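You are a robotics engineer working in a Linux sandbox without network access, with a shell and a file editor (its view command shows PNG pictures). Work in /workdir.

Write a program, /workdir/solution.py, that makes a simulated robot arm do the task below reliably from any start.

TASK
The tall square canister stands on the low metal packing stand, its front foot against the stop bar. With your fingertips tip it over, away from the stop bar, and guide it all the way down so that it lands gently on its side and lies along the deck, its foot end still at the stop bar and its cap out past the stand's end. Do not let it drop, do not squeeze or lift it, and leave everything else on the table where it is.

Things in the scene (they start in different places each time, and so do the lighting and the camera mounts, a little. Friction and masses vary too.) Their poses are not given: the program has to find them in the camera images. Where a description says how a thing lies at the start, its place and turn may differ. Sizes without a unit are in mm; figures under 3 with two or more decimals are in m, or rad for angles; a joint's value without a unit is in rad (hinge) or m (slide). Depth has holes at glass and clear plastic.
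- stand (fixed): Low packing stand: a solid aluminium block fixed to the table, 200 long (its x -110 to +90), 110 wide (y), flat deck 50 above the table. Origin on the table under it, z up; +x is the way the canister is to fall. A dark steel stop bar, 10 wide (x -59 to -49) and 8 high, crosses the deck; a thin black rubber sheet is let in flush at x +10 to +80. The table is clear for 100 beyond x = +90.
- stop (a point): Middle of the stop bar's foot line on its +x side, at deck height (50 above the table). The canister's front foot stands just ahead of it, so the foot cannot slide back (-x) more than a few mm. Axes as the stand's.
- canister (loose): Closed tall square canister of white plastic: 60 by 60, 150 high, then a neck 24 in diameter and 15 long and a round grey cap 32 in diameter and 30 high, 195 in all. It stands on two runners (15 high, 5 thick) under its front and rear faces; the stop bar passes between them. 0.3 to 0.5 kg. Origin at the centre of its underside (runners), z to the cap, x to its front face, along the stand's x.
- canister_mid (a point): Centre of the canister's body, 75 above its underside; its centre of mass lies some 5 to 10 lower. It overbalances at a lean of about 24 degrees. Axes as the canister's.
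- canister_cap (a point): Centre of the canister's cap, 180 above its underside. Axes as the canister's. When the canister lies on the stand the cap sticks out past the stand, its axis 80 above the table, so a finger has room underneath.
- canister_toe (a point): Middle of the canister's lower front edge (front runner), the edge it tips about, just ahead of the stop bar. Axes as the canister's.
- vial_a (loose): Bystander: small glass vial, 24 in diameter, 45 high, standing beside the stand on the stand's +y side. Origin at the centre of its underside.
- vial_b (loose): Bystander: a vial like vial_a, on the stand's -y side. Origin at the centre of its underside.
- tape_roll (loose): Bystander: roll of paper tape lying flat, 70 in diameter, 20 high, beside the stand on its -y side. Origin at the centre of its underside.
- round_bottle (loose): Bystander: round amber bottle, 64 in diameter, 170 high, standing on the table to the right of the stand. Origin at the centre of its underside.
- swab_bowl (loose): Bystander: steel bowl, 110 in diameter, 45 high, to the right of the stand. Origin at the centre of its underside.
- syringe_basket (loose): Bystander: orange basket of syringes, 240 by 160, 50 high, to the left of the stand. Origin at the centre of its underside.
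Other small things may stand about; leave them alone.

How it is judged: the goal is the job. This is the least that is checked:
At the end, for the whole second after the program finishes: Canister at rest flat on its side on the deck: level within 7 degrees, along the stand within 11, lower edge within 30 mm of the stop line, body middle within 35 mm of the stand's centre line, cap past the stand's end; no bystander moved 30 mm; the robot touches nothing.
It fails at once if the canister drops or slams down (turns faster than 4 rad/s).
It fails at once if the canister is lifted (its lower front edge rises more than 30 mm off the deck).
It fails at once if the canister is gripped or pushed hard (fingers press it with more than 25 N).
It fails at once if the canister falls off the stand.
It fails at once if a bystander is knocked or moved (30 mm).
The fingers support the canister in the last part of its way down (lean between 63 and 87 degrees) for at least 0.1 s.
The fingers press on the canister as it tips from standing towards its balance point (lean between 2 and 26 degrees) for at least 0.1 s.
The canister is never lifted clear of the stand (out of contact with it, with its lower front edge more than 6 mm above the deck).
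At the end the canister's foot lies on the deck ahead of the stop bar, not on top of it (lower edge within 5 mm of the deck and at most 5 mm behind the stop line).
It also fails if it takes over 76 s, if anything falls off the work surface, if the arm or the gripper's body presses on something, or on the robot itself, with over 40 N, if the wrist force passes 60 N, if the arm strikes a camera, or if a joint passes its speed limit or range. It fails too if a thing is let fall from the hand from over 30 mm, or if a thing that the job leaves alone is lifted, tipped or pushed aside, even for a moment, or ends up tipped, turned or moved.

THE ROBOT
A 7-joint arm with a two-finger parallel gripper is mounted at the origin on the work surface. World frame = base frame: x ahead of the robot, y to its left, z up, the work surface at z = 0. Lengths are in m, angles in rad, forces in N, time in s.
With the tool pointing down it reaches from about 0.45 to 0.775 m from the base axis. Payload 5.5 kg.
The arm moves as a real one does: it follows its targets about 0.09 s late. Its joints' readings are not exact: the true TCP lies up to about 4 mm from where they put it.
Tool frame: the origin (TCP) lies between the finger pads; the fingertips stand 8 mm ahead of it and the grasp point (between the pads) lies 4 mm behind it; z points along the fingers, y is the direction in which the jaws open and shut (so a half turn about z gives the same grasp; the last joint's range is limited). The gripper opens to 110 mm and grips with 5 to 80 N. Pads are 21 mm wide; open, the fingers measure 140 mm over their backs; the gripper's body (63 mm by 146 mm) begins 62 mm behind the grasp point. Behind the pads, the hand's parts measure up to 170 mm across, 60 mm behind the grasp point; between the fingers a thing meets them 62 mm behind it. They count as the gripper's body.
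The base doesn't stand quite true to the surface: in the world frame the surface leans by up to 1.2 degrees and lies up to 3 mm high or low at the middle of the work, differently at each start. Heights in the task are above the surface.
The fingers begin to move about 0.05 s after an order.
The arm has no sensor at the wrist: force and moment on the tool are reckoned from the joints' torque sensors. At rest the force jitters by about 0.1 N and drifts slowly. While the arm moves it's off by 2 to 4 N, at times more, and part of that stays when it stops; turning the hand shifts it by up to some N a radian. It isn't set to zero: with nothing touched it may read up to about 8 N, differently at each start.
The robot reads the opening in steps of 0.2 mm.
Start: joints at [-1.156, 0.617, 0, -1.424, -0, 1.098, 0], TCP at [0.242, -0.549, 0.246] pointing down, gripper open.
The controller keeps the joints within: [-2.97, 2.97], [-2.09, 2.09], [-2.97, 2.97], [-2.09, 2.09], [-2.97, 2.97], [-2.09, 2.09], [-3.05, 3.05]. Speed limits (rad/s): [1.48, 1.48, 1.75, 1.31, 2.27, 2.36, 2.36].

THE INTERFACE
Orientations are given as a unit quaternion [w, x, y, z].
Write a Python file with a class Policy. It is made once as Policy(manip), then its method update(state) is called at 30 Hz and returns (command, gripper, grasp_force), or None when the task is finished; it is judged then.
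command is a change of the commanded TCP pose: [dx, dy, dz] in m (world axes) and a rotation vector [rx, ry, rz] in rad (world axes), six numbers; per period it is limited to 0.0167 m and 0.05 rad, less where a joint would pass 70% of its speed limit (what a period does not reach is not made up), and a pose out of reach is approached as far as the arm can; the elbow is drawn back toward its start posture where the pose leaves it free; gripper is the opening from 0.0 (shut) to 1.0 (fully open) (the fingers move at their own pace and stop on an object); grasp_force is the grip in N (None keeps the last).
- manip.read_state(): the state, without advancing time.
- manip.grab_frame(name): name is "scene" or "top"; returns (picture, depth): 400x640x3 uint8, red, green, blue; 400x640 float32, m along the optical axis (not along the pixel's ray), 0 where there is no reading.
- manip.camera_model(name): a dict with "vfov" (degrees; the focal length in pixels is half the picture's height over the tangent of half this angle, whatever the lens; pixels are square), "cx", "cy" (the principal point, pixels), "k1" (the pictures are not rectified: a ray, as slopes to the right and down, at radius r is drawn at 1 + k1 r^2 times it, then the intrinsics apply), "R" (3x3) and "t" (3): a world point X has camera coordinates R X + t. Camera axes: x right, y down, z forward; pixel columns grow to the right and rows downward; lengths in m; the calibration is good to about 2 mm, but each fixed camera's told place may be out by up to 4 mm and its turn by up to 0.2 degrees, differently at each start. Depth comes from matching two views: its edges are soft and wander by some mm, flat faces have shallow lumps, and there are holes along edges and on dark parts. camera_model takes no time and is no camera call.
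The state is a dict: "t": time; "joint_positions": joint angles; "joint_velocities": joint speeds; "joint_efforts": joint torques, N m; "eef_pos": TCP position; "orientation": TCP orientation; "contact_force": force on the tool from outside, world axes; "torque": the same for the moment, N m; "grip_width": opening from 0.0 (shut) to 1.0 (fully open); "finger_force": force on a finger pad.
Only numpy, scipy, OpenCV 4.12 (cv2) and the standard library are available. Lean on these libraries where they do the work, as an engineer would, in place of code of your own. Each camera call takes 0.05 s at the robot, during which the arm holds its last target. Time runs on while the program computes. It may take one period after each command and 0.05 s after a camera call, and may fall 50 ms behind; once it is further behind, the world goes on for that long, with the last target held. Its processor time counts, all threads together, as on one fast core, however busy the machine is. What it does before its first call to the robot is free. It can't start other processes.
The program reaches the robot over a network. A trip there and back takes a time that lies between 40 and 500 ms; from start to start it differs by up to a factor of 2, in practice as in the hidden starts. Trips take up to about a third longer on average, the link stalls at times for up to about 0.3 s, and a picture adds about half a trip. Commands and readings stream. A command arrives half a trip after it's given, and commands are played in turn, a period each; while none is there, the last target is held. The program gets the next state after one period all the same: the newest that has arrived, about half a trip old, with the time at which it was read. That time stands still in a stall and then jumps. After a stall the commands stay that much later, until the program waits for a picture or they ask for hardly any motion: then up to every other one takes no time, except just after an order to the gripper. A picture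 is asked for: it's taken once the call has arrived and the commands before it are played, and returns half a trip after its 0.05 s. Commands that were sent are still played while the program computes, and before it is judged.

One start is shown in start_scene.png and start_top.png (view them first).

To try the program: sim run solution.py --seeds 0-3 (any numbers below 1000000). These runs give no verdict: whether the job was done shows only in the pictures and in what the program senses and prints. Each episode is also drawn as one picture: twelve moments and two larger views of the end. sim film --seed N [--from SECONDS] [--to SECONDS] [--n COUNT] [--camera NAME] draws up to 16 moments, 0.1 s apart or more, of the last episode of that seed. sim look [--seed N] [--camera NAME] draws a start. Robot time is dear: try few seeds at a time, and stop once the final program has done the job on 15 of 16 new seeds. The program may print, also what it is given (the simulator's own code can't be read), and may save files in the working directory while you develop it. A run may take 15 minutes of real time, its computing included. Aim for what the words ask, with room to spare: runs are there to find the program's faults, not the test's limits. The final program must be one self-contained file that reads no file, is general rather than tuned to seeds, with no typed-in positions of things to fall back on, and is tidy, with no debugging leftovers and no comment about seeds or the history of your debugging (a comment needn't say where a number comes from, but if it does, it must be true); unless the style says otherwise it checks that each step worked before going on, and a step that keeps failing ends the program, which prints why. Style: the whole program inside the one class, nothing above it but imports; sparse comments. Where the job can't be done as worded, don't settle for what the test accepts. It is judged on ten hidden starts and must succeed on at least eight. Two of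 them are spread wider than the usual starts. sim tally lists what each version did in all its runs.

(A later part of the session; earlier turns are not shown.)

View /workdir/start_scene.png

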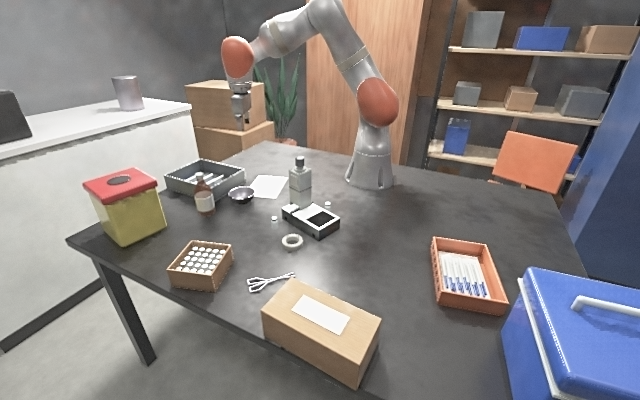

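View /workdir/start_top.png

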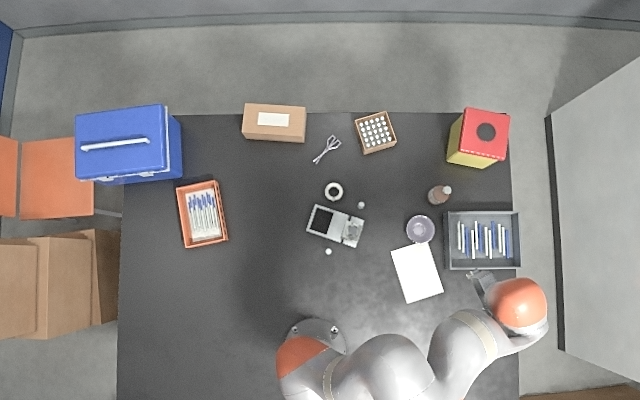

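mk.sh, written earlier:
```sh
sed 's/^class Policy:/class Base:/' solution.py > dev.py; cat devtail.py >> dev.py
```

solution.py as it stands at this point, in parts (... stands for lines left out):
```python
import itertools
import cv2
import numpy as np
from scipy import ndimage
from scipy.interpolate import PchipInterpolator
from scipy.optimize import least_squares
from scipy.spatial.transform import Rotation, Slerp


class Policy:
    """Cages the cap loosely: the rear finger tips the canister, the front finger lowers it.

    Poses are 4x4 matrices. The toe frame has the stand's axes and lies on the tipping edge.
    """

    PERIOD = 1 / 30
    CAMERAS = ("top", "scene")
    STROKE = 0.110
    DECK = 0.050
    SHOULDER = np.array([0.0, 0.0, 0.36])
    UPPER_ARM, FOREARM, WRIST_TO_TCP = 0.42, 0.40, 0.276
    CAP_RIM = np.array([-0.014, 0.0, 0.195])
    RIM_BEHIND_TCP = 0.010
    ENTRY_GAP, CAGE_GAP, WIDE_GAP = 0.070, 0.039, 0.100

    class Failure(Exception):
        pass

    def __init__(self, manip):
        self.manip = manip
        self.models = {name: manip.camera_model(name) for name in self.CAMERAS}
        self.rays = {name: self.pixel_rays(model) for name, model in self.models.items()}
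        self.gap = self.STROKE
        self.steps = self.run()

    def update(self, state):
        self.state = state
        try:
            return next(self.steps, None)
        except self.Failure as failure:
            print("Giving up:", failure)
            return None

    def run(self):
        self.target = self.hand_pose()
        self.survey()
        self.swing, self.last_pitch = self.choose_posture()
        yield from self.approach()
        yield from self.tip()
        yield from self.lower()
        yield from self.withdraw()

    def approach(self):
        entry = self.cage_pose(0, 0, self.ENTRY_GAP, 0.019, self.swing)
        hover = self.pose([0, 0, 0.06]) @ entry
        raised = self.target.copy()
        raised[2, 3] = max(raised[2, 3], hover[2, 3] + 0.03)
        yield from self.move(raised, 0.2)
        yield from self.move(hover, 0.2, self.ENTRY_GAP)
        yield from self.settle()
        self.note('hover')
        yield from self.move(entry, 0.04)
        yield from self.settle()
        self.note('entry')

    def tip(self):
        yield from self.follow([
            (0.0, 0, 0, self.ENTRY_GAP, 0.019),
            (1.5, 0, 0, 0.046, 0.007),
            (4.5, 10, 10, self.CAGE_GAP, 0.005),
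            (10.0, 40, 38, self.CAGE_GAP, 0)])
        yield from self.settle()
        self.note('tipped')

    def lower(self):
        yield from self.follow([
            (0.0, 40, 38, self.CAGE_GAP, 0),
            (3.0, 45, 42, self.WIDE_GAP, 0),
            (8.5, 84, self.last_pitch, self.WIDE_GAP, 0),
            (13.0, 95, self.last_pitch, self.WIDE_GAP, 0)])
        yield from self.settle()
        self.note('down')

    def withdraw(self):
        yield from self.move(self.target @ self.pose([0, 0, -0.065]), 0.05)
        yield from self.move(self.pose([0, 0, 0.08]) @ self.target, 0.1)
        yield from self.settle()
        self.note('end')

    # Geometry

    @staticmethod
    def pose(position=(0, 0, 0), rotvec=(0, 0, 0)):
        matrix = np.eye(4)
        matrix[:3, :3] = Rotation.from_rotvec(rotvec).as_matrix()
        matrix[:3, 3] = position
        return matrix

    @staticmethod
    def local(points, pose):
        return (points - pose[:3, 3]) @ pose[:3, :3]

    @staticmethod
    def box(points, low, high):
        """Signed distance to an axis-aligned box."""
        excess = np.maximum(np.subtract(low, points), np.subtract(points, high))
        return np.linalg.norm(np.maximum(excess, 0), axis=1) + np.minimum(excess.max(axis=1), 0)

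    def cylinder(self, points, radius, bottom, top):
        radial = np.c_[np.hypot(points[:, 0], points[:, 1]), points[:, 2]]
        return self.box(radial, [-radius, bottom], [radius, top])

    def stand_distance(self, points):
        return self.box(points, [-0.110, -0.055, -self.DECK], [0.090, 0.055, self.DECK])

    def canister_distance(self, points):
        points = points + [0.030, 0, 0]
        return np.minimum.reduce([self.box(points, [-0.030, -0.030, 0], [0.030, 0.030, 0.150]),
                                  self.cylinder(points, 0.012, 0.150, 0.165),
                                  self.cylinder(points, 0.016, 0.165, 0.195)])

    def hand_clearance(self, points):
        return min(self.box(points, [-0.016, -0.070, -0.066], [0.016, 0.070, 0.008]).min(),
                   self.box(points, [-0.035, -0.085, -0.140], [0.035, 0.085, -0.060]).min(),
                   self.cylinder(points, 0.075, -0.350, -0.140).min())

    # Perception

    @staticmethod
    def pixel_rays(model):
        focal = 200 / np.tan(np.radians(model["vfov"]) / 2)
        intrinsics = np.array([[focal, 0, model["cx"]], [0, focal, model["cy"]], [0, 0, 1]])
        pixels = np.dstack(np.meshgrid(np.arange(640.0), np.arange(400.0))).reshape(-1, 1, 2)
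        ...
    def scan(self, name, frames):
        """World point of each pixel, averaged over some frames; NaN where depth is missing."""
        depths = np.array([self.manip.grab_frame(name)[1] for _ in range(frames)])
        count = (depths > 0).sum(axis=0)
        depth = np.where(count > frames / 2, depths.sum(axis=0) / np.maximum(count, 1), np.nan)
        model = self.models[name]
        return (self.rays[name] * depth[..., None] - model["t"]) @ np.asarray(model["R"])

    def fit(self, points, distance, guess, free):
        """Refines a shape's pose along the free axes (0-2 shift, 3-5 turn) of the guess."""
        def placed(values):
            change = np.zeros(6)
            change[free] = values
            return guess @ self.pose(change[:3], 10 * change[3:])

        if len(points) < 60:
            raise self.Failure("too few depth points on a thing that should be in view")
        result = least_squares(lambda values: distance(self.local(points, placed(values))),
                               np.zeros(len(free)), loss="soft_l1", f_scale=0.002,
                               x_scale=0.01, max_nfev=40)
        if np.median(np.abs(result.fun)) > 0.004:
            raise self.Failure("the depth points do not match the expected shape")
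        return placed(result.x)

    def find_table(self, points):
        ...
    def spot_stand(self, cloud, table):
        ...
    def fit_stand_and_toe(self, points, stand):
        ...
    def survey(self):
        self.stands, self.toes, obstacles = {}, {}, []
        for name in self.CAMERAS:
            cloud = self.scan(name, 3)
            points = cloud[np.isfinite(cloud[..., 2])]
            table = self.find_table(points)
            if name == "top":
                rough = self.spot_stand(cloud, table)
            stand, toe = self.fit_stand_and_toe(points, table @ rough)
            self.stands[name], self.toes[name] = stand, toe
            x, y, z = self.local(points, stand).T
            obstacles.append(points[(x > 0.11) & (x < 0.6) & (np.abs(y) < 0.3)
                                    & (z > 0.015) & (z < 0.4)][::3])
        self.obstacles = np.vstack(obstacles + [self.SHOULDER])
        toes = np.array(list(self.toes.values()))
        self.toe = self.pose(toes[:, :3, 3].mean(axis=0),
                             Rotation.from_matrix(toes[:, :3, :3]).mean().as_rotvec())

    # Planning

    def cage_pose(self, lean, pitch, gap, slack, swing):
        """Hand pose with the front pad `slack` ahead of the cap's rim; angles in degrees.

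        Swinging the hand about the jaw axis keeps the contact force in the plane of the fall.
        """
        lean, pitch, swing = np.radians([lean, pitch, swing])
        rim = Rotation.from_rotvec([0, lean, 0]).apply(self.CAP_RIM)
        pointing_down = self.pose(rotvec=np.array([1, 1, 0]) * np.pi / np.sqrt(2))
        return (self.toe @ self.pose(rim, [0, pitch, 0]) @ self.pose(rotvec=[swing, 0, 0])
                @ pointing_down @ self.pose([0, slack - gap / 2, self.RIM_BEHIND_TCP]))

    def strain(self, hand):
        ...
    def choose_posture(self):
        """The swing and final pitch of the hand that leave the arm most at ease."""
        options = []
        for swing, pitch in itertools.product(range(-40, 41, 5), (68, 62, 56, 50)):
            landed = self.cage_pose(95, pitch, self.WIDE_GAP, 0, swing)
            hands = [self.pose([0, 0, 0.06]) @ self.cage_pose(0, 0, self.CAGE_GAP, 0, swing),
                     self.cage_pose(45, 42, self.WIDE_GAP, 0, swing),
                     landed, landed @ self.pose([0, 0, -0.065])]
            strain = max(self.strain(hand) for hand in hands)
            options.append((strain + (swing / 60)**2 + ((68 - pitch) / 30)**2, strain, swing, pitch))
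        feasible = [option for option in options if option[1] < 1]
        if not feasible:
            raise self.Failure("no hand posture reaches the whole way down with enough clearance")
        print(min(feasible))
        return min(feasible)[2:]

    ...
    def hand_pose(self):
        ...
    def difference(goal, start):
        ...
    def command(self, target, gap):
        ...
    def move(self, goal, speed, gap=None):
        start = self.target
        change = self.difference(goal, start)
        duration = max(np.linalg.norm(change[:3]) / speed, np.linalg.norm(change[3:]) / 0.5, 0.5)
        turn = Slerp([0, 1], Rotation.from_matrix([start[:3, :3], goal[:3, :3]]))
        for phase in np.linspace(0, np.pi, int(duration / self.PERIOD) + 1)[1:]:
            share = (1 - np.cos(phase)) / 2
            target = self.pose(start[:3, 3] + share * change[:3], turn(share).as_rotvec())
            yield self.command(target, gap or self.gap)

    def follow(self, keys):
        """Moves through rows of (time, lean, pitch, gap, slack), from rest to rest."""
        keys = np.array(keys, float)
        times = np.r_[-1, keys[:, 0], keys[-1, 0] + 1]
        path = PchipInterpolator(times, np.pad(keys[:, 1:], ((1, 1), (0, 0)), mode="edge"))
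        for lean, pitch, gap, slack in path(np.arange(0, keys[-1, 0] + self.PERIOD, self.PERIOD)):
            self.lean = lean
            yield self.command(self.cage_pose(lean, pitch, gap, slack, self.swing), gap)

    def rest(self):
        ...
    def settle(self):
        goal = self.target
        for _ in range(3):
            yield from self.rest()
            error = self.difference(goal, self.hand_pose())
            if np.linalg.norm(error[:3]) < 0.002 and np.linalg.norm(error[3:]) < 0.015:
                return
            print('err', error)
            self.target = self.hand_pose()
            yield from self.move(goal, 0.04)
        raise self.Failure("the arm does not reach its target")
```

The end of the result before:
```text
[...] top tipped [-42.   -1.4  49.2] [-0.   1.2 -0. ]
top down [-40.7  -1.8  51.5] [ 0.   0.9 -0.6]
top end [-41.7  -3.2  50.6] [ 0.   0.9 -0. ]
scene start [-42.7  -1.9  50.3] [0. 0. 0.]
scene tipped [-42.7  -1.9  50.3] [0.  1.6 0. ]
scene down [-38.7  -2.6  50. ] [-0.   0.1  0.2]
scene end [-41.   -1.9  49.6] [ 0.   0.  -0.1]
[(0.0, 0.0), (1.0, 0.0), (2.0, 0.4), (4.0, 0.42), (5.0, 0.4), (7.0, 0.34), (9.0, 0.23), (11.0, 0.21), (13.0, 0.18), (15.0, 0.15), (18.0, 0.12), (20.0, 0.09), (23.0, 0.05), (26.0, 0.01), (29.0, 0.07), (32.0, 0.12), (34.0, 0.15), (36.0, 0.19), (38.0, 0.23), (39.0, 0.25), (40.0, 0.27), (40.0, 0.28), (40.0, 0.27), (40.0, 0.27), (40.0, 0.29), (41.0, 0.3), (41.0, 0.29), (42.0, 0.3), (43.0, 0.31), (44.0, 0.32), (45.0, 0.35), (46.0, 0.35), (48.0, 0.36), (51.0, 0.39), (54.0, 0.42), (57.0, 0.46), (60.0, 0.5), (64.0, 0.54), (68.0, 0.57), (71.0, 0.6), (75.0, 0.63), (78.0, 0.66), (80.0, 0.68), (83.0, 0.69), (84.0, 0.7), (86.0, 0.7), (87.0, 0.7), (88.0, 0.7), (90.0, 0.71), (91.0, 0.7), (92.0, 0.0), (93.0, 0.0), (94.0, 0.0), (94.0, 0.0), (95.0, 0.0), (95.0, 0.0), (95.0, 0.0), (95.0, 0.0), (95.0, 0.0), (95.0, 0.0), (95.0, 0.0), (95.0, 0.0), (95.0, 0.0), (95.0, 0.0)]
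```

```bash
cd /workdir; cat > ed.py <<'E'
s=open('solution.py').read()
a=s.index("    def run(self):"); b=s.index("    # Geometry")
s=s[:a]+'''    def run(self):
        self.target = self.hand_pose()
        self.retry(self.survey)
        self.swing, self.last_pitch = self.choose_posture()
        yield from self.show_hand()
        self.retry(self.calibrate)
        yield from self.straddle_cap()
        yield from self.tip()
        yield from self.lower()
        yield from self.withdraw()
        self.retry(self.check_lying)

    def retry(self, step):
        for _ in range(2):
            try:
                return step()
            except self.Failure as failure:
                print("Looking again:", failure)
        return step()

    # Steps

    def show_hand(self):
        """Parks the hand above the cap with a corner of its housing toward the scene camera."""
        position = (self.toe @ [-0.030, 0, 0.240, 1])[:3]
        model = self.models["scene"]
        sight = -np.transpose(model["R"]) @ model["t"] - position
        yaw = np.arctan2(sight[1], sight[0]) + np.pi / 4
        raised = self.target.copy()
        raised[2, 3] = max(raised[2, 3], position[2] + 0.03)
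        yield from self.move(raised, 0.2)
        yield from self.move(self.pose(position, [0, 0, yaw]) @ self.POINTING_DOWN, 0.2,
                             self.ENTRY_GAP)
        yield from self.settle()

    def straddle_cap(self):
        entry = self.cage_pose(*self.ENTRY, self.swing)
        yield from self.move(self.pose([0, 0, 0.045]) @ entry, 0.05)
        yield from self.settle()
        yield from self.move(entry, 0.04)
        yield from self.settle()
        if self.pad_loaded():
            raise self.Failure("a finger met the canister on the way in")

    def tip(self):
        yield from self.follow([(0.0, *self.ENTRY),
                                (1.5, 0, 0, 0.046, 0.007),
                                (4.5, 10, 10, self.CAGE_GAP, 0.005),
                                (10.0, *self.TIPPED)])
        if not self.pad_loaded() and self.find_leaning(self.TIPPED[0]) is None:
            raise self.Failure("the canister does not lean on the front finger")

    def lower(self):
        # The rear finger opens clear, so that the hand can stay steeper than the canister.
        yield from self.follow([(0.0, *self.TIPPED),
                                (3.0, *self.OPENED),
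                                (8.5, *self.low_cage(84, self.last_pitch)),
                                (12.5, *self.low_cage(self.LAST_LEAN, self.last_pitch))])
        if self.pad_loaded():
            yield from self.move(self.pose([0, 0, -0.006]) @ self.target, 0.005)
            yield from self.settle()
        if self.pad_loaded():
            raise self.Failure("the deck has not taken the canister's weight")

    def withdraw(self):
        yield from self.move(self.target @ self.pose([0, 0, -self.BACK_OFF]), 0.05)
        yield from self.move(self.pose([0, 0, 0.06]) @ self.target, 0.1)
        yield from self.settle()

    def check_lying(self):
        toe = self.find_leaning(90)
        if toe is None:
            raise self.Failure("the canister is not seen lying along the deck at the stop bar")
        print(f"The canister lies on the deck, its foot {1000 * (toe[0] - self.STOP_X):.0f} mm "
              "from the stop bar.")

    def pad_loaded(self):
        return self.state["finger_force"] > 0.05

'''+s[b:]
def rep(x,y):
    global s
    assert s.count(x)==1,x
    s=s.replace(x,y)
rep('''0.070, 0.039, 0.100
''','''0.070, 0.038, 0.108
    POINTING_DOWN = np.array([[0.0, 1, 0, 0], [1, 0, 0, 0], [0, 0, -1, 0], [0, 0, 0, 1]])
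    # Canister lean, hand pitch, jaw gap, slack ahead of the cap.
    ENTRY = (0, 0, ENTRY_GAP, 0.019)
    TIPPED = (40, 38, CAGE_GAP, 0)
    OPENED = (45, 42, WIDE_GAP, 0)
    LAST_LEAN = 94  # The finger's arc runs on past the landing and so leaves the cap.
    BACK_OFF = 0.060
    MAX_PAD_FORCE = 6.0
''')
rep("    DECK = 0.050\n","    DECK = 0.050\n    STOP_X = -0.049\n")
rep('''        try:
            return next(''','''        try:
            if state["finger_force"] > self.MAX_PAD_FORCE:
                raise self.Failure("a finger presses too hard")
            return next(''')
rep('''    def hand_clearance''','''    def housing_distance(self, points):
        return self.box(points, [-0.025, -0.073, -0.142], [0.025, 0.073, -0.070])

    def hand_clearance''')
rep("-0.350","-0.370")
rep('''    # Planning
''','''    def calibrate(self):
        """Seeing hand and canister with one camera cancels its offset and the arm's."""
        hand = self.hand_pose()
        points = self.valid(self.scan("scene", 2))
        on_hand = self.local(points, hand)
        off_flange = (on_hand[:, 2] > -0.130) | (np.abs(on_hand[:, 1]) > 0.048)
        chosen = (self.housing_distance(on_hand) < 0.015) & (on_hand[:, 2] < -0.078) & off_flange
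        seen = self.fit(points[chosen], self.housing_distance, hand, [0, 1, 2])
        position = (self.toes["scene"] + hand - seen)[:3, 3]
        if np.linalg.norm(position - self.toe[:3, 3]) > 0.02:
            raise self.Failure("the hand is not seen where the arm puts it")
        self.toe[:3, 3] = position

    def find_leaning(self, lean):
        """The toe's place on the stand, if a camera sees the canister at this lean in degrees."""
        for name in self.CAMERAS:
            stand = self.stands[name]
            points = self.valid(self.scan(name, 1))
            on_stand = self.local(points, stand)
            points = points[(on_stand[:, 2] > 0.065) & (np.linalg.norm(on_stand, axis=1) < 0.3)]
            toe = expected = self.toes[name] @ self.pose(rotvec=[0, np.radians(lean), 0])
            try:
                for margin in (0.022, 0.012):
                    chosen = self.canister_distance(self.local(points, toe)) < margin
                    toe = self.fit(points[chosen], self.canister_distance, toe, [0, 1, 2, 3, 4])
            except self.Failure:
                continue
            error = self.difference(toe, expected)
            if np.linalg.norm(error[:3]) < 0.015 and np.linalg.norm(error[3:]) < np.radians(5):
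                return self.local(toe[:3, 3], stand)
        return None

    # Planning

    def low_cage(self, lean, pitch):
        return lean, pitch, self.WIDE_GAP, 0
''')
rep('''    def fit(self''','''    @staticmethod
    def valid(cloud):
        return cloud[np.isfinite(cloud[..., 2])]

    def fit(self''')
rep("points = cloud[np.isfinite(cloud[..., 2])]","points = self.valid(cloud)")
rep("        pointing_down = self.pose(rotvec=np.array([1, 1, 0]) * np.pi / np.sqrt(2))\n","")
rep("@ pointing_down @","@ self.POINTING_DOWN @")
rep("self.cage_pose(95, pitch, self.WIDE_GAP, 0, swing)","self.cage_pose(*self.low_cage(self.LAST_LEAN, pitch), swing)")
rep("self.pose([0, 0, 0.06]) @ self.cage_pose(0, 0, self.CAGE_GAP, 0, swing)","self.pose([0, 0, 0.045]) @ self.cage_pose(*self.ENTRY, swing)")
rep("self.cage_pose(45, 42, self.WIDE_GAP, 0, swing)","self.cage_pose(*self.OPENED, swing)")
rep("[0, 0, -0.065]","[0, 0, -self.BACK_OFF]")
rep("range(-40, 41, 5)","range(-50, 51, 5)")
rep("            options.append((strain + (swing / 60)**2 + ((68 - pitch) / 30)**2, strain, swing, pitch))","            cost = strain + (swing / 60)**2 + ((68 - pitch) / 30)**2\n            options.append((cost, strain, swing, pitch))")
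rep("        print(min(feasible))\n","")
rep("            print('err', error)\n","")
rep("            self.lean = lean\n","")
rep("slack, self.swing), gap)\n","slack, self.swing), gap)\n        yield from self.settle()\n")
rep("/ 0.5, 0.5)","/ 0.4, 1.0)")
rep("np.vstack(obstacles + [self.SHOULDER])","np.vstack(obstacles)")
a=s.index("        return min(self.box(points, [-0.016"); b=s.index("    # Perception")
s=s[:a]+'''        return np.min([self.box(points, [-0.016, -0.070, -0.066], [0.016, 0.070, 0.008]),
                       self.box(points, [-0.035, -0.085, -0.140], [0.035, 0.085, -0.060]),
                       self.cylinder(points, 0.075, -0.370, -0.140)], initial=np.inf)

'''+s[b:]
open('solution.py','w').write(s)
E
python3 ed.py
cat > devtail.py <<'E'

class Policy(Base):
    lean=0
    def __init__(s,m):
        super().__init__(m); s.log=[]
    def cage_pose(s,lean,*a):
        if hasattr(s,'swing'): s.lean=lean
        return super().cage_pose(lean,*a)
    def calibrate(s):
        a=s.toe.copy(); super().calibrate()
        print('toe',a[:3,3].round(3),'yaw %.0f'%np.degrees(np.arctan2(a[1,0],a[0,0])),'swing,pitch',s.swing,s.last_pitch,'corr',(s.local(s.toe[:3,3],a)*1e3).round(1))
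    def fit(s,p,d,g,free):
        r=super().fit(p,d,g,free); s.lastfit=r; return r
    def update(s,st):
        r=super().update(st); s.log.append((st['t'],s.lean,st['finger_force'],*st['joint_positions']))
        if r is None:
            L=np.array(s.log); on=L[:,2]>0
            if on.any():
                i=np.where(on)[0]; mid=(L[:,1]>36)&(np.arange(len(L))<=i[-1])
                print('contact %.1f..%.1f'%(L[i[0],1],L[i[-1],1]),'max %.2f'%L[:,2].max(),'unloaded ticks after 36deg',(~on[mid]).sum(),'|q|max',abs(L[:,3:]).max(0).round(2))
                T=np.linalg.inv(s.stands['top'])@s.lastfit@s.pose(rotvec=[0,-np.pi/2,0]); print('end',(T[:3,3]*1e3).round(0),np.degrees(Rotation.from_matrix(T[:3,:3]).as_rotvec()).round(1))
        return r
E
cat > o.py <<'E'
from solution import *
import pickle
D=pickle.load(open('data/s3.pkl','rb'))
class M:
    def camera_model(s,n): return D[n+'_m']
    def grab_frame(s,n): return D[n][np.random.randint(4)]
p=Policy(M()); p.survey(); p.obstacles=np.zeros((0,3))
for x in (.43,.5,.6,.68,.72):
  for y in (-.2,-.05,.1):
    r=[]
    for yaw in (45,60,90,120,135):
        p.toe=p.pose([x,y,.05],[0,0,np.radians(yaw)])@p.pose([-.042,0,0])
        try: r.append(p.choose_posture())
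        except p.Failure: r.append(None)
    print(x,y,r)
E
python3 o.py; sh mk.sh; sim run dev.py --seeds 2-5
```

```text
0.43 -0.2 [(-5, 62), (0, 68), (5, 68), (35, 68), (50, 68)]
0.43 -0.05 [(5, 50), (5, 56), (0, 68), (25, 68), (40, 68)]
0.43 0.1 [(0, 50), (0, 50), (0, 62), (5, 68), (20, 68)]
0.5 -0.2 [(-15, 62), (-10, 68), (0, 68), (20, 68), (40, 68)]
0.5 -0.05 [(-10, 50), (-5, 56), (0, 68), (10, 68), (25, 68)]
0.5 0.1 [(-20, 50), (-15, 50), (-10, 68), (0, 68), (10, 68)]
0.6 -0.2 [(-35, 62), (-15, 62), (0, 68), (5, 68), (25, 68)]
0.6 -0.05 [(-35, 50), (-30, 68), (0, 68), (0, 68), (10, 68)]
0.6 0.1 [(-50, 50), (-35, 50), (-15, 68), (0, 68), (0, 68)]
0.68 -0.2 [(-50, 62), (-30, 62), (0, 68), (-10, 68), (5, 68)]
0.68 -0.05 [(-50, 50), (-45, 68), (-5, 68), (0, 68), (0, 68)]
0.68 0.1 [None, (-50, 50), (-20, 62), (0, 68), (0, 68)]
0.72 -0.2 [(-50, 50), (-40, 62), (-10, 68), (-15, 68), None]
0.72 -0.05 [None, (-45, 56), (-15, 68), (-10, 68), (-10, 68)]
0.72 0.1 [None, (-50, 50), (-25, 62), (-5, 68), (-10, 68)]
seed 2: ran (40.5 s, 0.5 s of it while the program computed)
  peaks (forces smoothed over 0.04 s; joint_speed as a share of its limit): {'wrist_N': 6.65, 'joint_speed': 0.39}
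  printed:
    toe [ 0.615 -0.114  0.049] yaw 67 swing,pitch -20 62 corr [-3.8  2.   2.6]
    The canister lies on the deck, its foot 8 mm from the stop bar.
    contact 2.5..92.5 max 0.73 unloaded ticks after 36deg 0 |q|max [1.16 1.39 0.46 1.69 0.57 1.61 0.77]
    end [-41.   4.  52.] [-0.   1.  -0.4]
seed 3: ran (38.8 s, 0.32 s of it while the program computed)
  peaks (forces smoothed over 0.04 s; joint_speed as a share of its limit): {'wrist_N': 2.29, 'joint_speed': 0.31}
  printed:
    toe [ 0.493 -0.109  0.047] yaw 95 swing,pitch 0 68 corr [-0.7  1.5  1.6]
    The canister lies on the deck, its foot 7 mm from the stop bar.
    contact 2.7..92.3 max 0.96 unloaded ticks after 36deg 0 |q|max [1.16 1.14 0.44 1.87 0.71 1.4  0.97]
    end [-42.  -2.  51.] [ 0.   0.5 -0.8]
seed 4: ran (40.68 s, 0.42 s of it while the program computed)
  peaks (forces smoothed over 0.04 s; joint_speed as a share of its limit): {'wrist_N': 4.25, 'joint_speed': 0.35}
  printed:
    toe [ 0.61  -0.175  0.054] yaw 66 swing,pitch -20 68 corr [-0.6  0.3  1. ]
    The canister lies on the deck, its foot 9 mm from the stop bar.
    contact 2.6..92.3 max 0.76 unloaded ticks after 36deg 0 |q|max [1.16 1.45 0.51 1.63 0.63 1.62 0.71]
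    end [-40.  -6.  50.] [-0.   0.7  1.4]
seed 5: ran (40.28 s, 0.51 s of it while the program computed)
  peaks (forces smoothed over 0.04 s; joint_speed as a share of its limit): {'wrist_N': 2.03, 'joint_speed': 0.3}
  printed:
    toe [ 0.575 -0.146  0.049] yaw 78 swing,pitch -5 68 corr [-3.3  2.7  2.4]
    The canister lies on the deck, its foot 6 mm from the stop bar.
    contact 3.2..92.7 max 0.69 unloaded ticks after 36deg 0 |q|max [1.16 1.33 0.46 1.55 0.58 1.63 0.75]
    end [-43.  -2.  50.] [-0.  -0.6 -2.2]
seed 2 drawn, picture: /workdir/pics/film_12_2.png
seed 3 drawn, picture: /workdir/pics/film_12_3.png
seed 4 drawn, picture: /workdir/pics/film_12_4.png
seed 5 drawn, picture: /workdir/pics/film_12_5.png
4 run
```

View /workdir/pics/film_12_2.png

```bash
cd /workdir; sed 's/^class Policy:/class Base:/' solution.py > air.py; cat >> air.py <<'E'

class Policy(Base):
    def run(s):
        s.target=s.hand_pose(); s.survey(); s.choose_posture(); L=[]
        for c in s.show_hand():
            L.append((s.state['t'],s.state['joint_velocities'][0])); yield c
        print(' '.join('%.2f:%.2f'%l for l in L[25:135:2]))
E
sim run air.py --seeds 2
```

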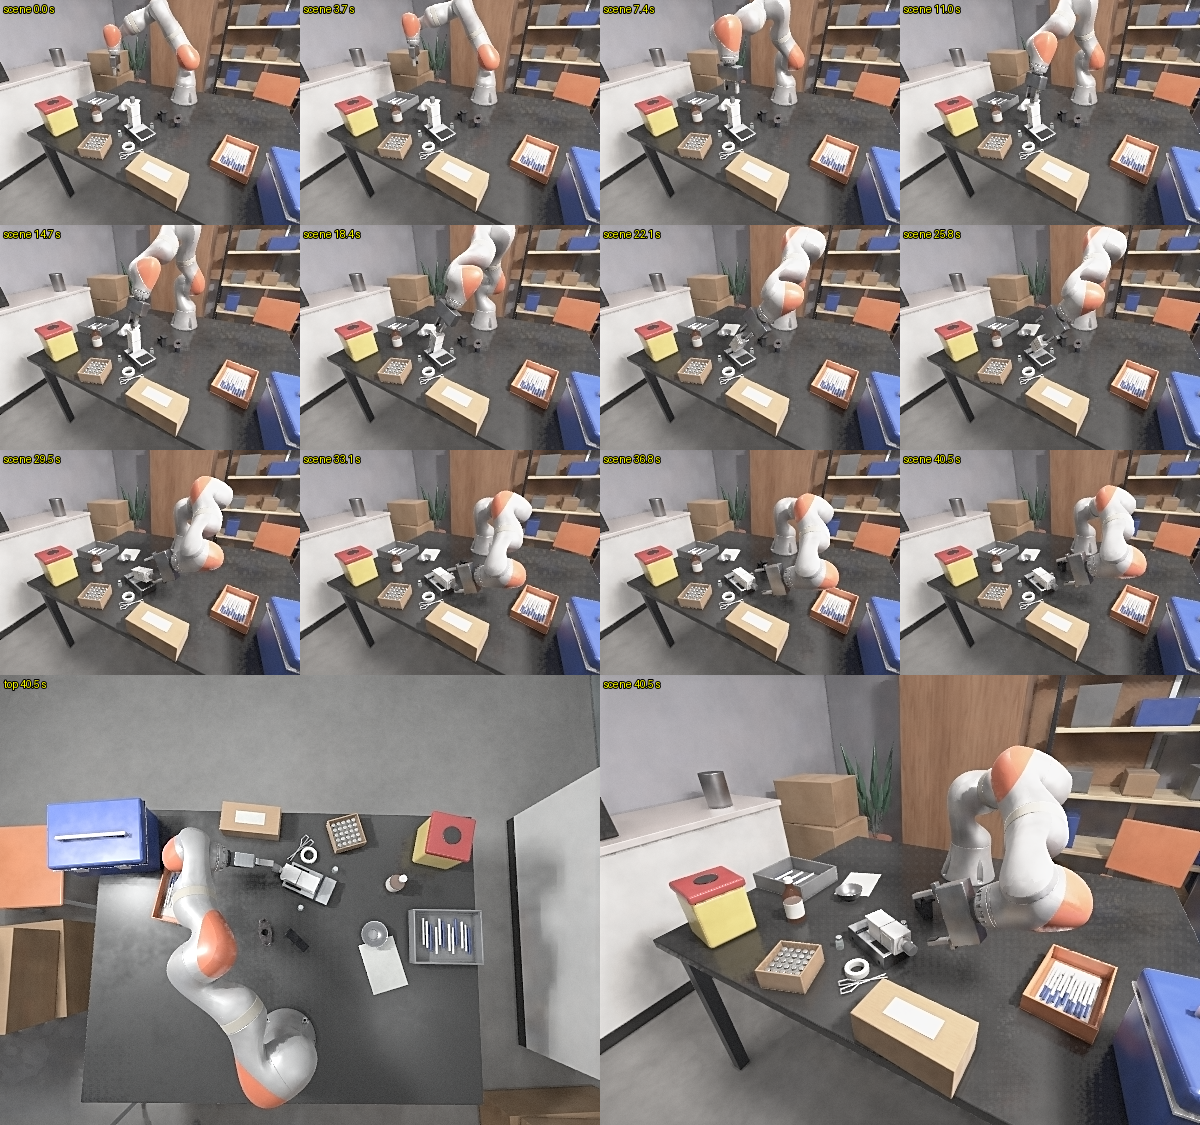

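```text
seed 2: ran (8.47 s, 0.5 s of it while the program computed)
  peaks (forces smoothed over 0.04 s; joint_speed as a share of its limit): {'wrist_N': 6.65, 'joint_speed': 0.31}
  printed:
    3.08:0.00 3.12:-0.00 3.23:-0.00 3.28:-0.00 3.37:0.00 3.43:0.00 3.50:-0.00 3.55:0.02 3.62:0.04 3.67:0.06 3.76:0.10 3.83:0.13 3.90:0.16 3.97:0.19 4.03:0.21 4.08:0.23 4.16:0.26 4.22:0.29 4.27:0.30 4.33:0.33 4.42:0.36 4.50:0.38 4.57:0.39 4.62:0.34 4.69:0.41 4.73:0.43 4.73:0.43 4.89:0.46 4.96:0.25 5.03:0.20 5.09:0.40 5.12:0.44 5.22:0.46 5.28:0.45 5.34:0.44 5.42:0.42 5.50:0.41 5.56:0.38 5.63:0.36 5.70:0.34 5.77:0.31 5.83:0.28 5.90:0.25 5.96:0.23 6.03:0.19 6.07:0.18 6.15:0.13 6.21:0.11 6.30:0.07 6.37:0.05 6.42:0.05 6.47:0.05 6.53:0.05 6.62:0.04 6.70:0.04
seed 2 drawn, picture: /workdir/pics/film_13_2.png
1 run
```

```bash
cd /workdir; cat > ed.py <<'E'
s=open('solution.py').read()
def rep(x,y):
    global s
    assert s.count(x)==1,x
    s=s.replace(x,y)
rep("        self.gap = self.STROKE\n","        self.gap = self.STROKE\n        self.carried_to = self.peak_force = 0.0\n")
rep("        self.state = state\n","        self.state = state\n        self.peak_force = max(self.peak_force, state[\"finger_force\"])\n")
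rep('if state["finger_force"] > self.MAX','if self.peak_force > self.MAX')
rep("slack, self.swing), gap)\n","slack, self.swing), gap)\n            if self.pad_loaded():\n                self.carried_to = lean\n")
rep('''        toe = self.find_leaning(90)
''','''        if self.carried_to < 87:
            raise self.Failure(f"the canister left the finger at {self.carried_to:.0f} degrees")
        toe = self.find_leaning(90)
''')
rep('''              "from the stop bar.")''','''              f"from the stop bar; the pad force peaked at {self.peak_force:.1f} N.")''')
open('solution.py','w').write(s)
E
python3 ed.py; sh mk.sh; cat >> dev.py <<'E'
    def choose_posture(s): return (-50,50) if s.toe[0,0]>0 else (35,68)
E
sim run dev.py --seeds 3-4
```

```text
seed 3: ran (38.91 s, 0.15 s of it while the program computed)
  peaks (forces smoothed over 0.04 s; joint_speed as a share of its limit): {'wrist_N': 2.23, 'joint_speed': 0.32}
  printed:
    toe [ 0.493 -0.109  0.047] yaw 95 swing,pitch 35 68 corr [-0.2  1.5  1.8]
    The canister lies on the deck, its foot 7 mm from the stop bar; the pad force peaked at 0.9 N.
    contact 2.6..91.9 max 0.95 unloaded ticks after 36deg 0 |q|max [1.16 1.36 0.31 1.72 0.38 1.99 0.81]
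    end [-42.  -1.  50.] [-0.   0.  -1.1]
seed 4: ran (41.97 s, 0.12 s of it while the program computed)
  peaks (forces smoothed over 0.04 s; joint_speed as a share of its limit): {'wrist_N': 5.57, 'joint_speed': 0.41}
  printed:
    toe [ 0.61  -0.175  0.054] yaw 66 swing,pitch -50 50 corr [-0.9  0.2  1.5]
    The canister lies on the deck, its foot 8 mm from the stop bar; the pad force peaked at 0.9 N.
    contact 2.6..92.3 max 0.90 unloaded ticks after 36deg 0 |q|max [1.16 1.32 1.14 2.02 0.81 1.27 1.24]
    end [-41.  -6.  50.] [0.  1.1 1.3]
seed 3 drawn, picture: /workdir/pics/film_15_3.png
seed 4 drawn, picture: /workdir/pics/film_15_4.png
2 run
```

```bash
cd /workdir; sim run solution.py --seeds 100-107 | grep -v printed:
```

```text
seed 100: ran (39.59 s, 0.43 s of it while the program computed)
  peaks (forces smoothed over 0.04 s; joint_speed as a share of its limit): {'wrist_N': 2.41, 'joint_speed': 0.22}
    The canister lies on the deck, its foot 9 mm from the stop bar; the pad force peaked at 1.0 N.
seed 101: ran (41.25 s, 0.37 s of it while the program computed)
  peaks (forces smoothed over 0.04 s; joint_speed as a share of its limit): {'wrist_N': 2.29, 'joint_speed': 0.3}
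    The canister lies on the deck, its foot 7 mm from the stop bar; the pad force peaked at 1.0 N.
seed 102: ran (39.7 s, 0.33 s of it while the program computed)
  peaks (forces smoothed over 0.04 s; joint_speed as a share of its limit): {'wrist_N': 5.31, 'joint_speed': 0.23}
    The canister lies on the deck, its foot 6 mm from the stop bar; the pad force peaked at 0.9 N.
seed 103: ran (40.38 s, 0.28 s of it while the program computed)
  peaks (forces smoothed over 0.04 s; joint_speed as a share of its limit): {'wrist_N': 2.93, 'joint_speed': 0.3}
    The canister lies on the deck, its foot 4 mm from the stop bar; the pad force peaked at 0.7 N.
seed 104: ran (40.43 s, 0.44 s of it while the program computed)
  peaks (forces smoothed over 0.04 s; joint_speed as a share of its limit): {'wrist_N': 2.76, 'joint_speed': 0.41}
    The canister lies on the deck, its foot 9 mm from the stop bar; the pad force peaked at 1.1 N.
seed 105: ran (41.81 s, 0.55 s of it while the program computed)
  peaks (forces smoothed over 0.04 s; joint_speed as a share of its limit): {'wrist_N': 2.2, 'joint_speed': 0.33}
    The canister lies on the deck, its foot 6 mm from the stop bar; the pad force peaked at 0.9 N.
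seed 106: ran (40.91 s, 0.51 s of it while the program computed)
  peaks (forces smoothed over 0.04 s; joint_speed as a share of its limit): {'wrist_N': 1.73, 'joint_speed': 0.32}
    The canister lies on the deck, its foot 5 mm from the stop bar; the pad force peaked at 0.7 N.
seed 107: ran (38.95 s, 0.22 s of it while the program computed)
  peaks (forces smoothed over 0.04 s; joint_speed as a share of its limit): {'wrist_N': 2.91, 'joint_speed': 0.18}
    The canister lies on the deck, its foot 6 mm from the stop bar; the pad force peaked at 0.9 N.
seed 100 drawn, picture: /workdir/pics/film_23_100.png
seed 101 drawn, picture: /workdir/pics/film_23_101.png
seed 102 drawn, picture: /workdir/pics/film_23_102.png
seed 103 drawn, picture: /workdir/pics/film_23_103.png
seed 104 drawn, picture: /workdir/pics/film_23_104.png
seed 105 drawn, picture: /workdir/pics/film_23_105.png
seed 106 drawn, picture: /workdir/pics/film_23_106.png
seed 107 drawn, picture: /workdir/pics/film_23_107.png
8 run
```

```bash
cd /workdir; sim run solution.py --seeds 108-115 | grep -v -e printed: -e drawn; cat > m.py <<'E'
import cv2,glob,numpy as np
T=[]
for s in range(100,116):
    im=cv2.imread(glob.glob(f'pics/film_*_{s}.png')[0]); a=im[60:210,20:290]; b=im[510:660,920:1190]
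    t=cv2.resize(np.hstack([a,b,np.clip(cv2.absdiff(a,b)*3.,0,255).astype('u1')]),None,fx=1.25,fy=1.25,interpolation=cv2.INTER_CUBIC); cv2.putText(t,str(s),(2,16),0,.6,(0,0,255),2); T.append(t)
cv2.imwrite('pics/m.png',np.hstack([np.vstack(T[:8]),np.vstack(T[8:])]))
E
python3 m.py; sim tally; sed -n 1,135p solution.py; grep -n "note\|print" solution.py
```

View /workdir/pics/m.png

```text
seed 108: ran (39.49 s, 0.44 s of it while the program computed)
  peaks (forces smoothed over 0.04 s; joint_speed as a share of its limit): {'wrist_N': 2.33, 'joint_speed': 0.23}
    The canister lies on the deck, its foot 5 mm from the stop bar; the pad force peaked at 0.9 N.
seed 109: ran (39.0 s, 0.36 s of it while the program computed)
  peaks (forces smoothed over 0.04 s; joint_speed as a share of its limit): {'wrist_N': 3.35, 'joint_speed': 0.31}
    The canister lies on the deck, its foot 9 mm from the stop bar; the pad force peaked at 1.0 N.
seed 110: ran (40.98 s, 0.42 s of it while the program computed)
  peaks (forces smoothed over 0.04 s; joint_speed as a share of its limit): {'wrist_N': 2.49, 'joint_speed': 0.31}
    The canister lies on the deck, its foot 5 mm from the stop bar; the pad force peaked at 1.1 N.
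seed 111: ran (39.48 s, 0.26 s of it while the program computed)
  peaks (forces smoothed over 0.04 s; joint_speed as a share of its limit): {'wrist_N': 3.83, 'joint_speed': 0.33}
    The canister lies on the deck, its foot 7 mm from the stop bar; the pad force peaked at 0.9 N.
seed 112: ran (42.07 s, 0.42 s of it while the program computed)
  peaks (forces smoothed over 0.04 s; joint_speed as a share of its limit): {'wrist_N': 4.6, 'joint_speed': 0.38}
    The canister lies on the deck, its foot 6 mm from the stop bar; the pad force peaked at 1.0 N.
seed 113: ran (39.4 s, 0.21 s of it while the program computed)
  peaks (forces smoothed over 0.04 s; joint_speed as a share of its limit): {'wrist_N': 2.83, 'joint_speed': 0.28}
    The canister lies on the deck, its foot 8 mm from the stop bar; the pad force peaked at 1.1 N.
seed 114: ran (39.2 s, 0.14 s of it while the program computed)
  peaks (forces smoothed over 0.04 s; joint_speed as a share of its limit): {'wrist_N': 2.88, 'joint_speed': 0.2}
    The canister lies on the deck, its foot 7 mm from the stop bar; the pad force peaked at 1.2 N.
seed 115: ran (40.45 s, 0.33 s of it while the program computed)
  peaks (forces smoothed over 0.04 s; joint_speed as a share of its limit): {'wrist_N': 2.35, 'joint_speed': 0.32}
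    The canister lies on the deck, its foot 4 mm from the stop bar; the pad force peaked at 1.1 N.
8 run
version 1, probe.py: 6 runs, on seeds 0-5; peak wrist force 0 N, highest fall 0 mm, largest shift of a thing to be left alone 0 mm
version 2, dev.py: 2 runs, on seeds 0-1; peak wrist force 3 N, highest fall 0 mm, largest shift of a thing to be left alone 0 mm
version 3, dev.py: 4 runs, on seeds 2-5; peak wrist force 7 N, highest fall 0 mm, largest shift of a thing to be left alone 0 mm
version 4, air.py: 1 runs, on seeds 2; peak wrist force 7 N, highest fall 0 mm, largest shift of a thing to be left alone 0 mm
version 5, dev.py: 2 runs, on seeds 3-4; peak wrist force 6 N, highest fall 0 mm, largest shift of a thing to be left alone 0 mm
version 6, solution.py as it stands: 16 runs, on seeds 100-115; peak wrist force 5 N, highest fall 0 mm, largest shift of a thing to be left alone 0 mm
import itertools

import cv2
import numpy as np
from scipy import ndimage
from scipy.interpolate import PchipInterpolator
from scipy.optimize import least_squares
from scipy.spatial.transform import Rotation, Slerp


class Policy:
    """Cages the cap loosely: the rear finger tips the canister, the front finger lowers it.

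    Poses are 4x4 matrices. The toe frame has the stand's axes and lies on the tipping edge.
    """

    PERIOD = 1 / 30
    CAMERAS = ("top", "scene")
    STROKE = 0.110
    DECK = 0.050
    STOP_X = -0.049
    SHOULDER = np.array([0.0, 0.0, 0.36])
    UPPER_ARM, FOREARM, WRIST_TO_TCP = 0.42, 0.40, 0.276
    CAP_RIM = np.array([-0.014, 0.0, 0.195])
    RIM_BEHIND_TCP = 0.010
    ENTRY_GAP, CAGE_GAP, WIDE_GAP = 0.070, 0.038, 0.108
    POINTING_DOWN = np.array([[0.0, 1, 0, 0], [1, 0, 0, 0], [0, 0, -1, 0], [0, 0, 0, 1]])
    # Canister lean, hand pitch, jaw gap, slack ahead of the cap.
    ENTRY = (0, 0, ENTRY_GAP, 0.019)
    TIPPED = (40, 38, CAGE_GAP, 0)
    OPENED = (45, 42, WIDE_GAP, 0)
    LAST_LEAN = 94  # The finger's arc runs on past the landing and so leaves the cap.
    BACK_OFF = 0.060
    MAX_PAD_FORCE = 6.0

    class Failure(Exception):
        pass

    def __init__(self, manip):
        self.manip = manip
        self.models = {name: manip.camera_model(name) for name in self.CAMERAS}
        self.rays = {name: self.pixel_rays(model) for name, model in self.models.items()}
        self.gap = self.STROKE
        self.carried_to = self.peak_force = 0.0
        self.steps = self.run()

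    def update(self, state):
        self.state = state
        self.peak_force = max(self.peak_force, state["finger_force"])
        try:
            if self.peak_force > self.MAX_PAD_FORCE:
                raise self.Failure("a finger presses too hard")
            return next(self.steps, None)
        except self.Failure as failure:
            print("Giving up:", failure)
            return None

    def run(self):
        self.target = self.hand_pose()
        self.retry(self.survey)
        self.swing, self.last_pitch = self.choose_posture()
        yield from self.show_hand()
        self.retry(self.calibrate)
        yield from self.straddle_cap()
        yield from self.tip()
        yield from self.lower()
        yield from self.withdraw()
        self.retry(self.check_lying)

    def retry(self, step):
        for _ in range(2):
            try:
                return step()
            except self.Failure as failure:
                print("Looking again:", failure)
        return step()

    # Steps

    def show_hand(self):
        """Parks the hand above the cap with a corner of its housing toward the scene camera."""
        position = (self.toe @ [-0.030, 0, 0.240, 1])[:3]
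        model = self.models["scene"]
        sight = -np.transpose(model["R"]) @ model["t"] - position
        yaw = np.arctan2(sight[1], sight[0]) + np.pi / 4
        raised = self.target.copy()
        raised[2, 3] = max(raised[2, 3], position[2] + 0.03)
        yield from self.move(raised, 0.2)
        yield from self.move(self.pose(position, [0, 0, yaw]) @ self.POINTING_DOWN, 0.2,
                             self.ENTRY_GAP)
        yield from self.settle()

    def straddle_cap(self):
        entry = self.cage_pose(*self.ENTRY, self.swing)
        yield from self.move(self.pose([0, 0, 0.045]) @ entry, 0.05)
        yield from self.settle()
        yield from self.move(entry, 0.04)
        yield from self.settle()
        if self.pad_loaded():
            raise self.Failure("a finger met the canister on the way in")

    def tip(self):
        yield from self.follow([(0.0, *self.ENTRY),
                                (1.5, 0, 0, 0.046, 0.007),
                                (4.5, 10, 10, self.CAGE_GAP, 0.005),
                                (10.0, *self.TIPPED)])
        if not self.pad_loaded() and self.find_leaning(self.TIPPED[0]) is None:
            raise self.Failure("the canister does not lean on the front finger")

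    def lower(self):
        # The rear finger opens clear, so that the hand can stay steeper than the canister.
        yield from self.follow([(0.0, *self.TIPPED),
                                (3.0, *self.OPENED),
                                (8.5, *self.low_cage(84, self.last_pitch)),
                                (12.5, *self.low_cage(self.LAST_LEAN, self.last_pitch))])
        if self.pad_loaded():
            yield from self.move(self.pose([0, 0, -0.006]) @ self.target, 0.005)
            yield from self.settle()
        if self.pad_loaded():
            raise self.Failure("the deck has not taken the canister's weight")

    def withdraw(self):
        yield from self.move(self.target @ self.pose([0, 0, -self.BACK_OFF]), 0.05)
        yield from self.move(self.pose([0, 0, 0.06]) @ self.target, 0.1)
        yield from self.settle()

    def check_lying(self):
        if self.carried_to < 87:
            raise self.Failure(f"the canister left the finger at {self.carried_to:.0f} degrees")
        toe = self.find_leaning(90)
        if toe is None:
            raise self.Failure("the canister is not seen lying along the deck at the stop bar")
        print(f"The canister lies on the deck, its foot {1000 * (toe[0] - self.STOP_X):.0f} mm "
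              f"from the stop bar; the pad force peaked at {self.peak_force:.1f} N.")

55:            print("Giving up:", failure)
75:                print("Looking again:", failure)
133:        print(f"The canister lies on the deck, its foot {1000 * (toe[0] - self.STOP_X):.0f} mm "
```

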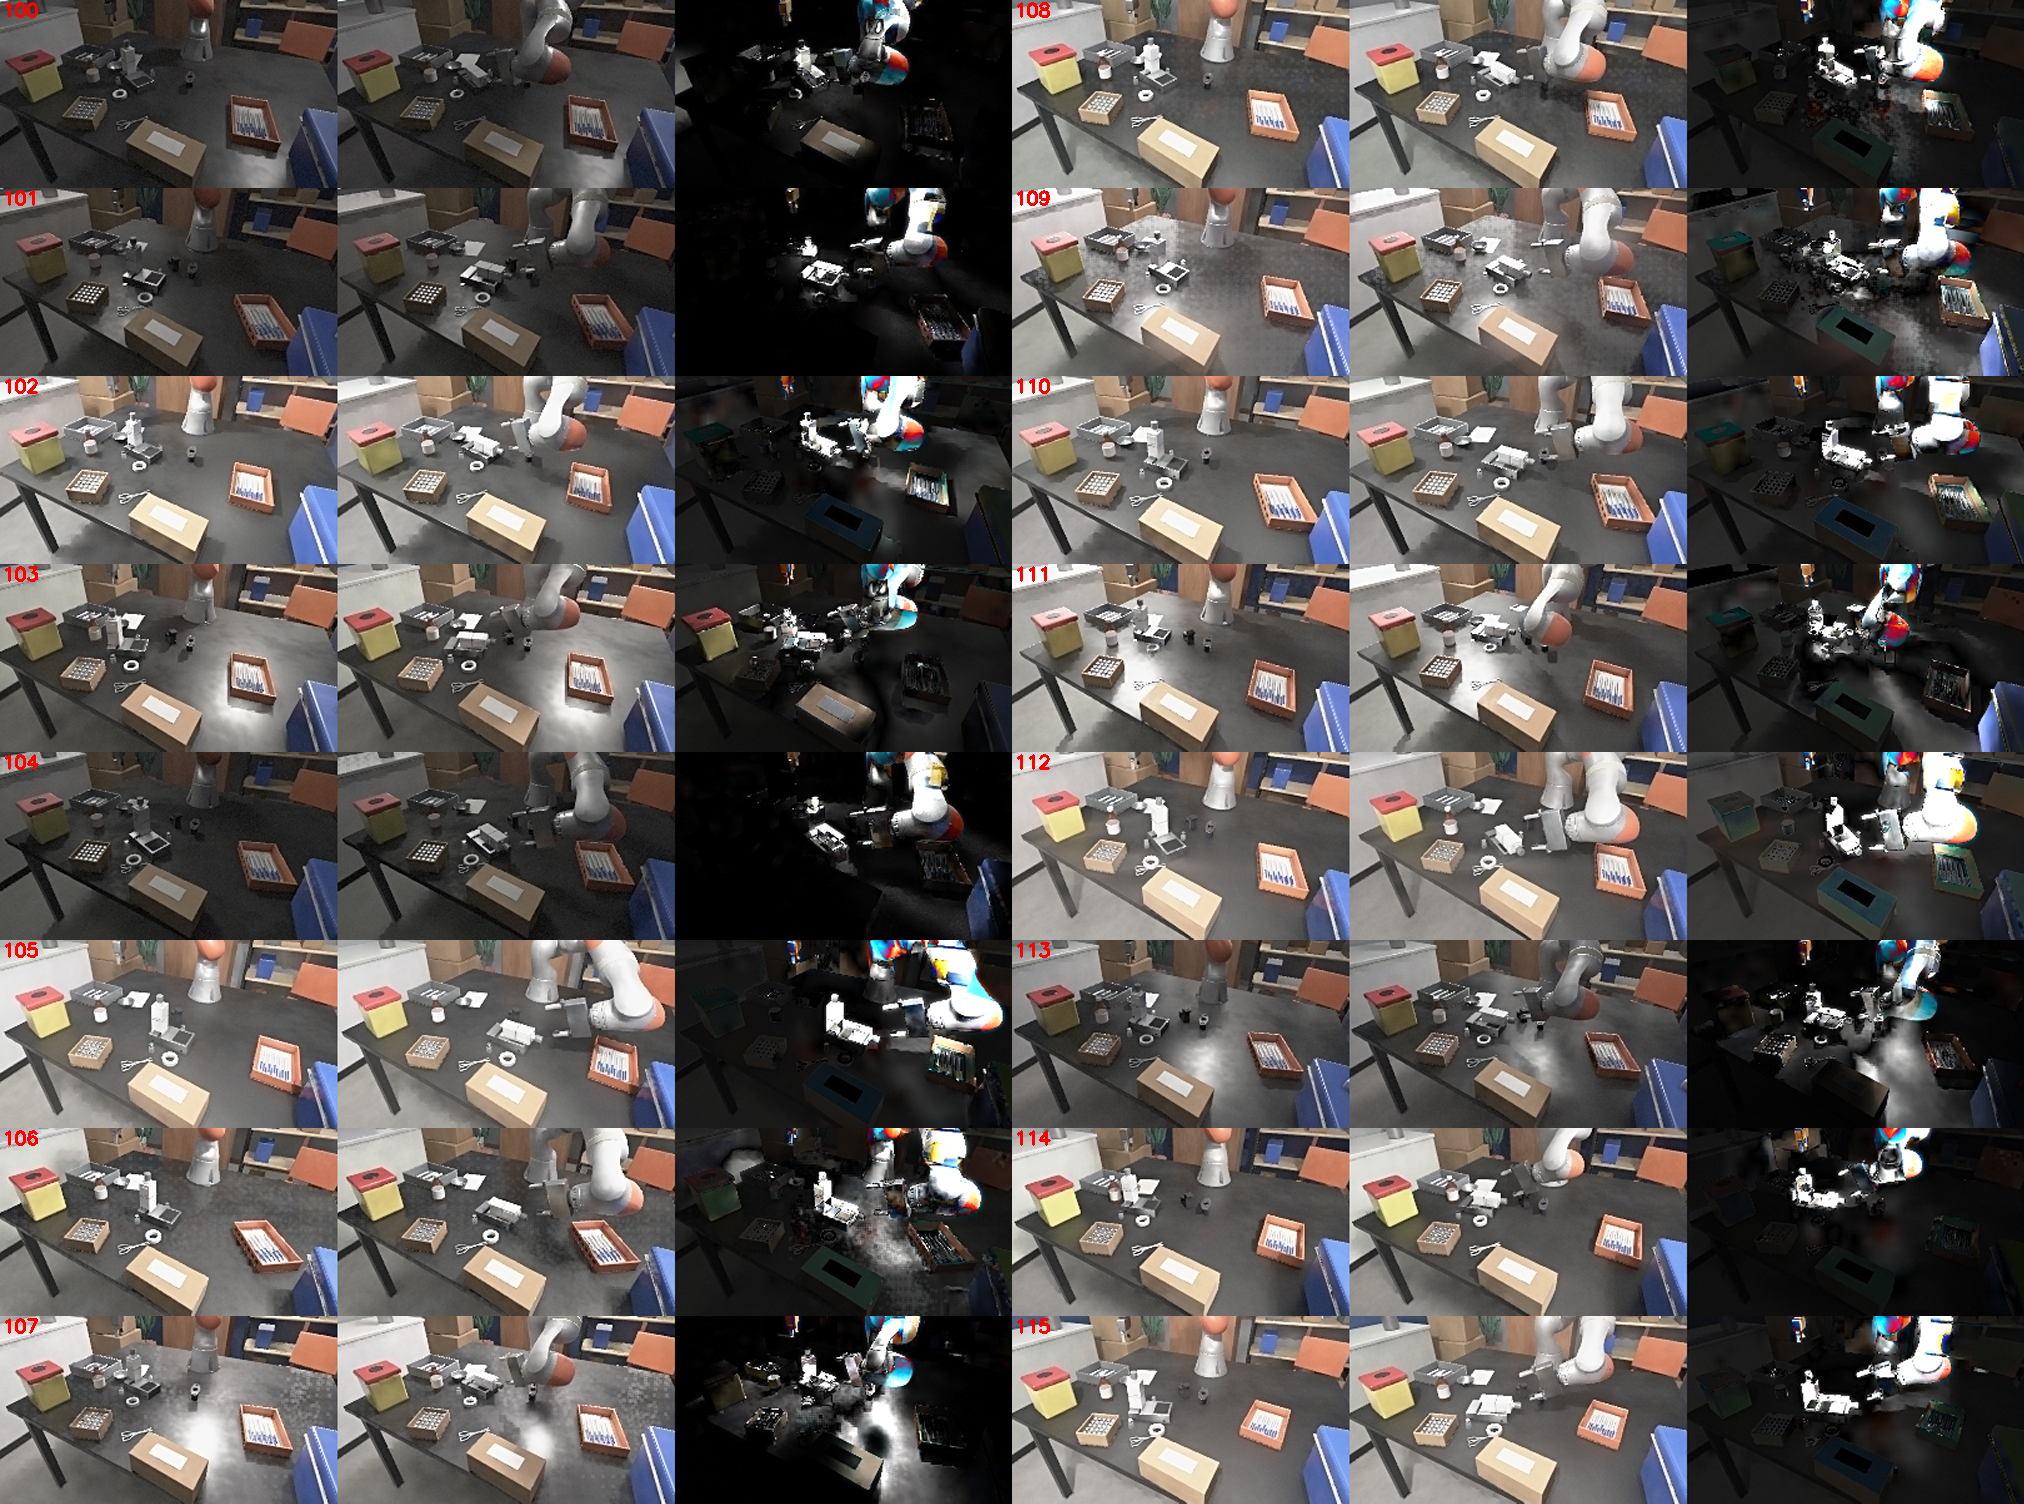

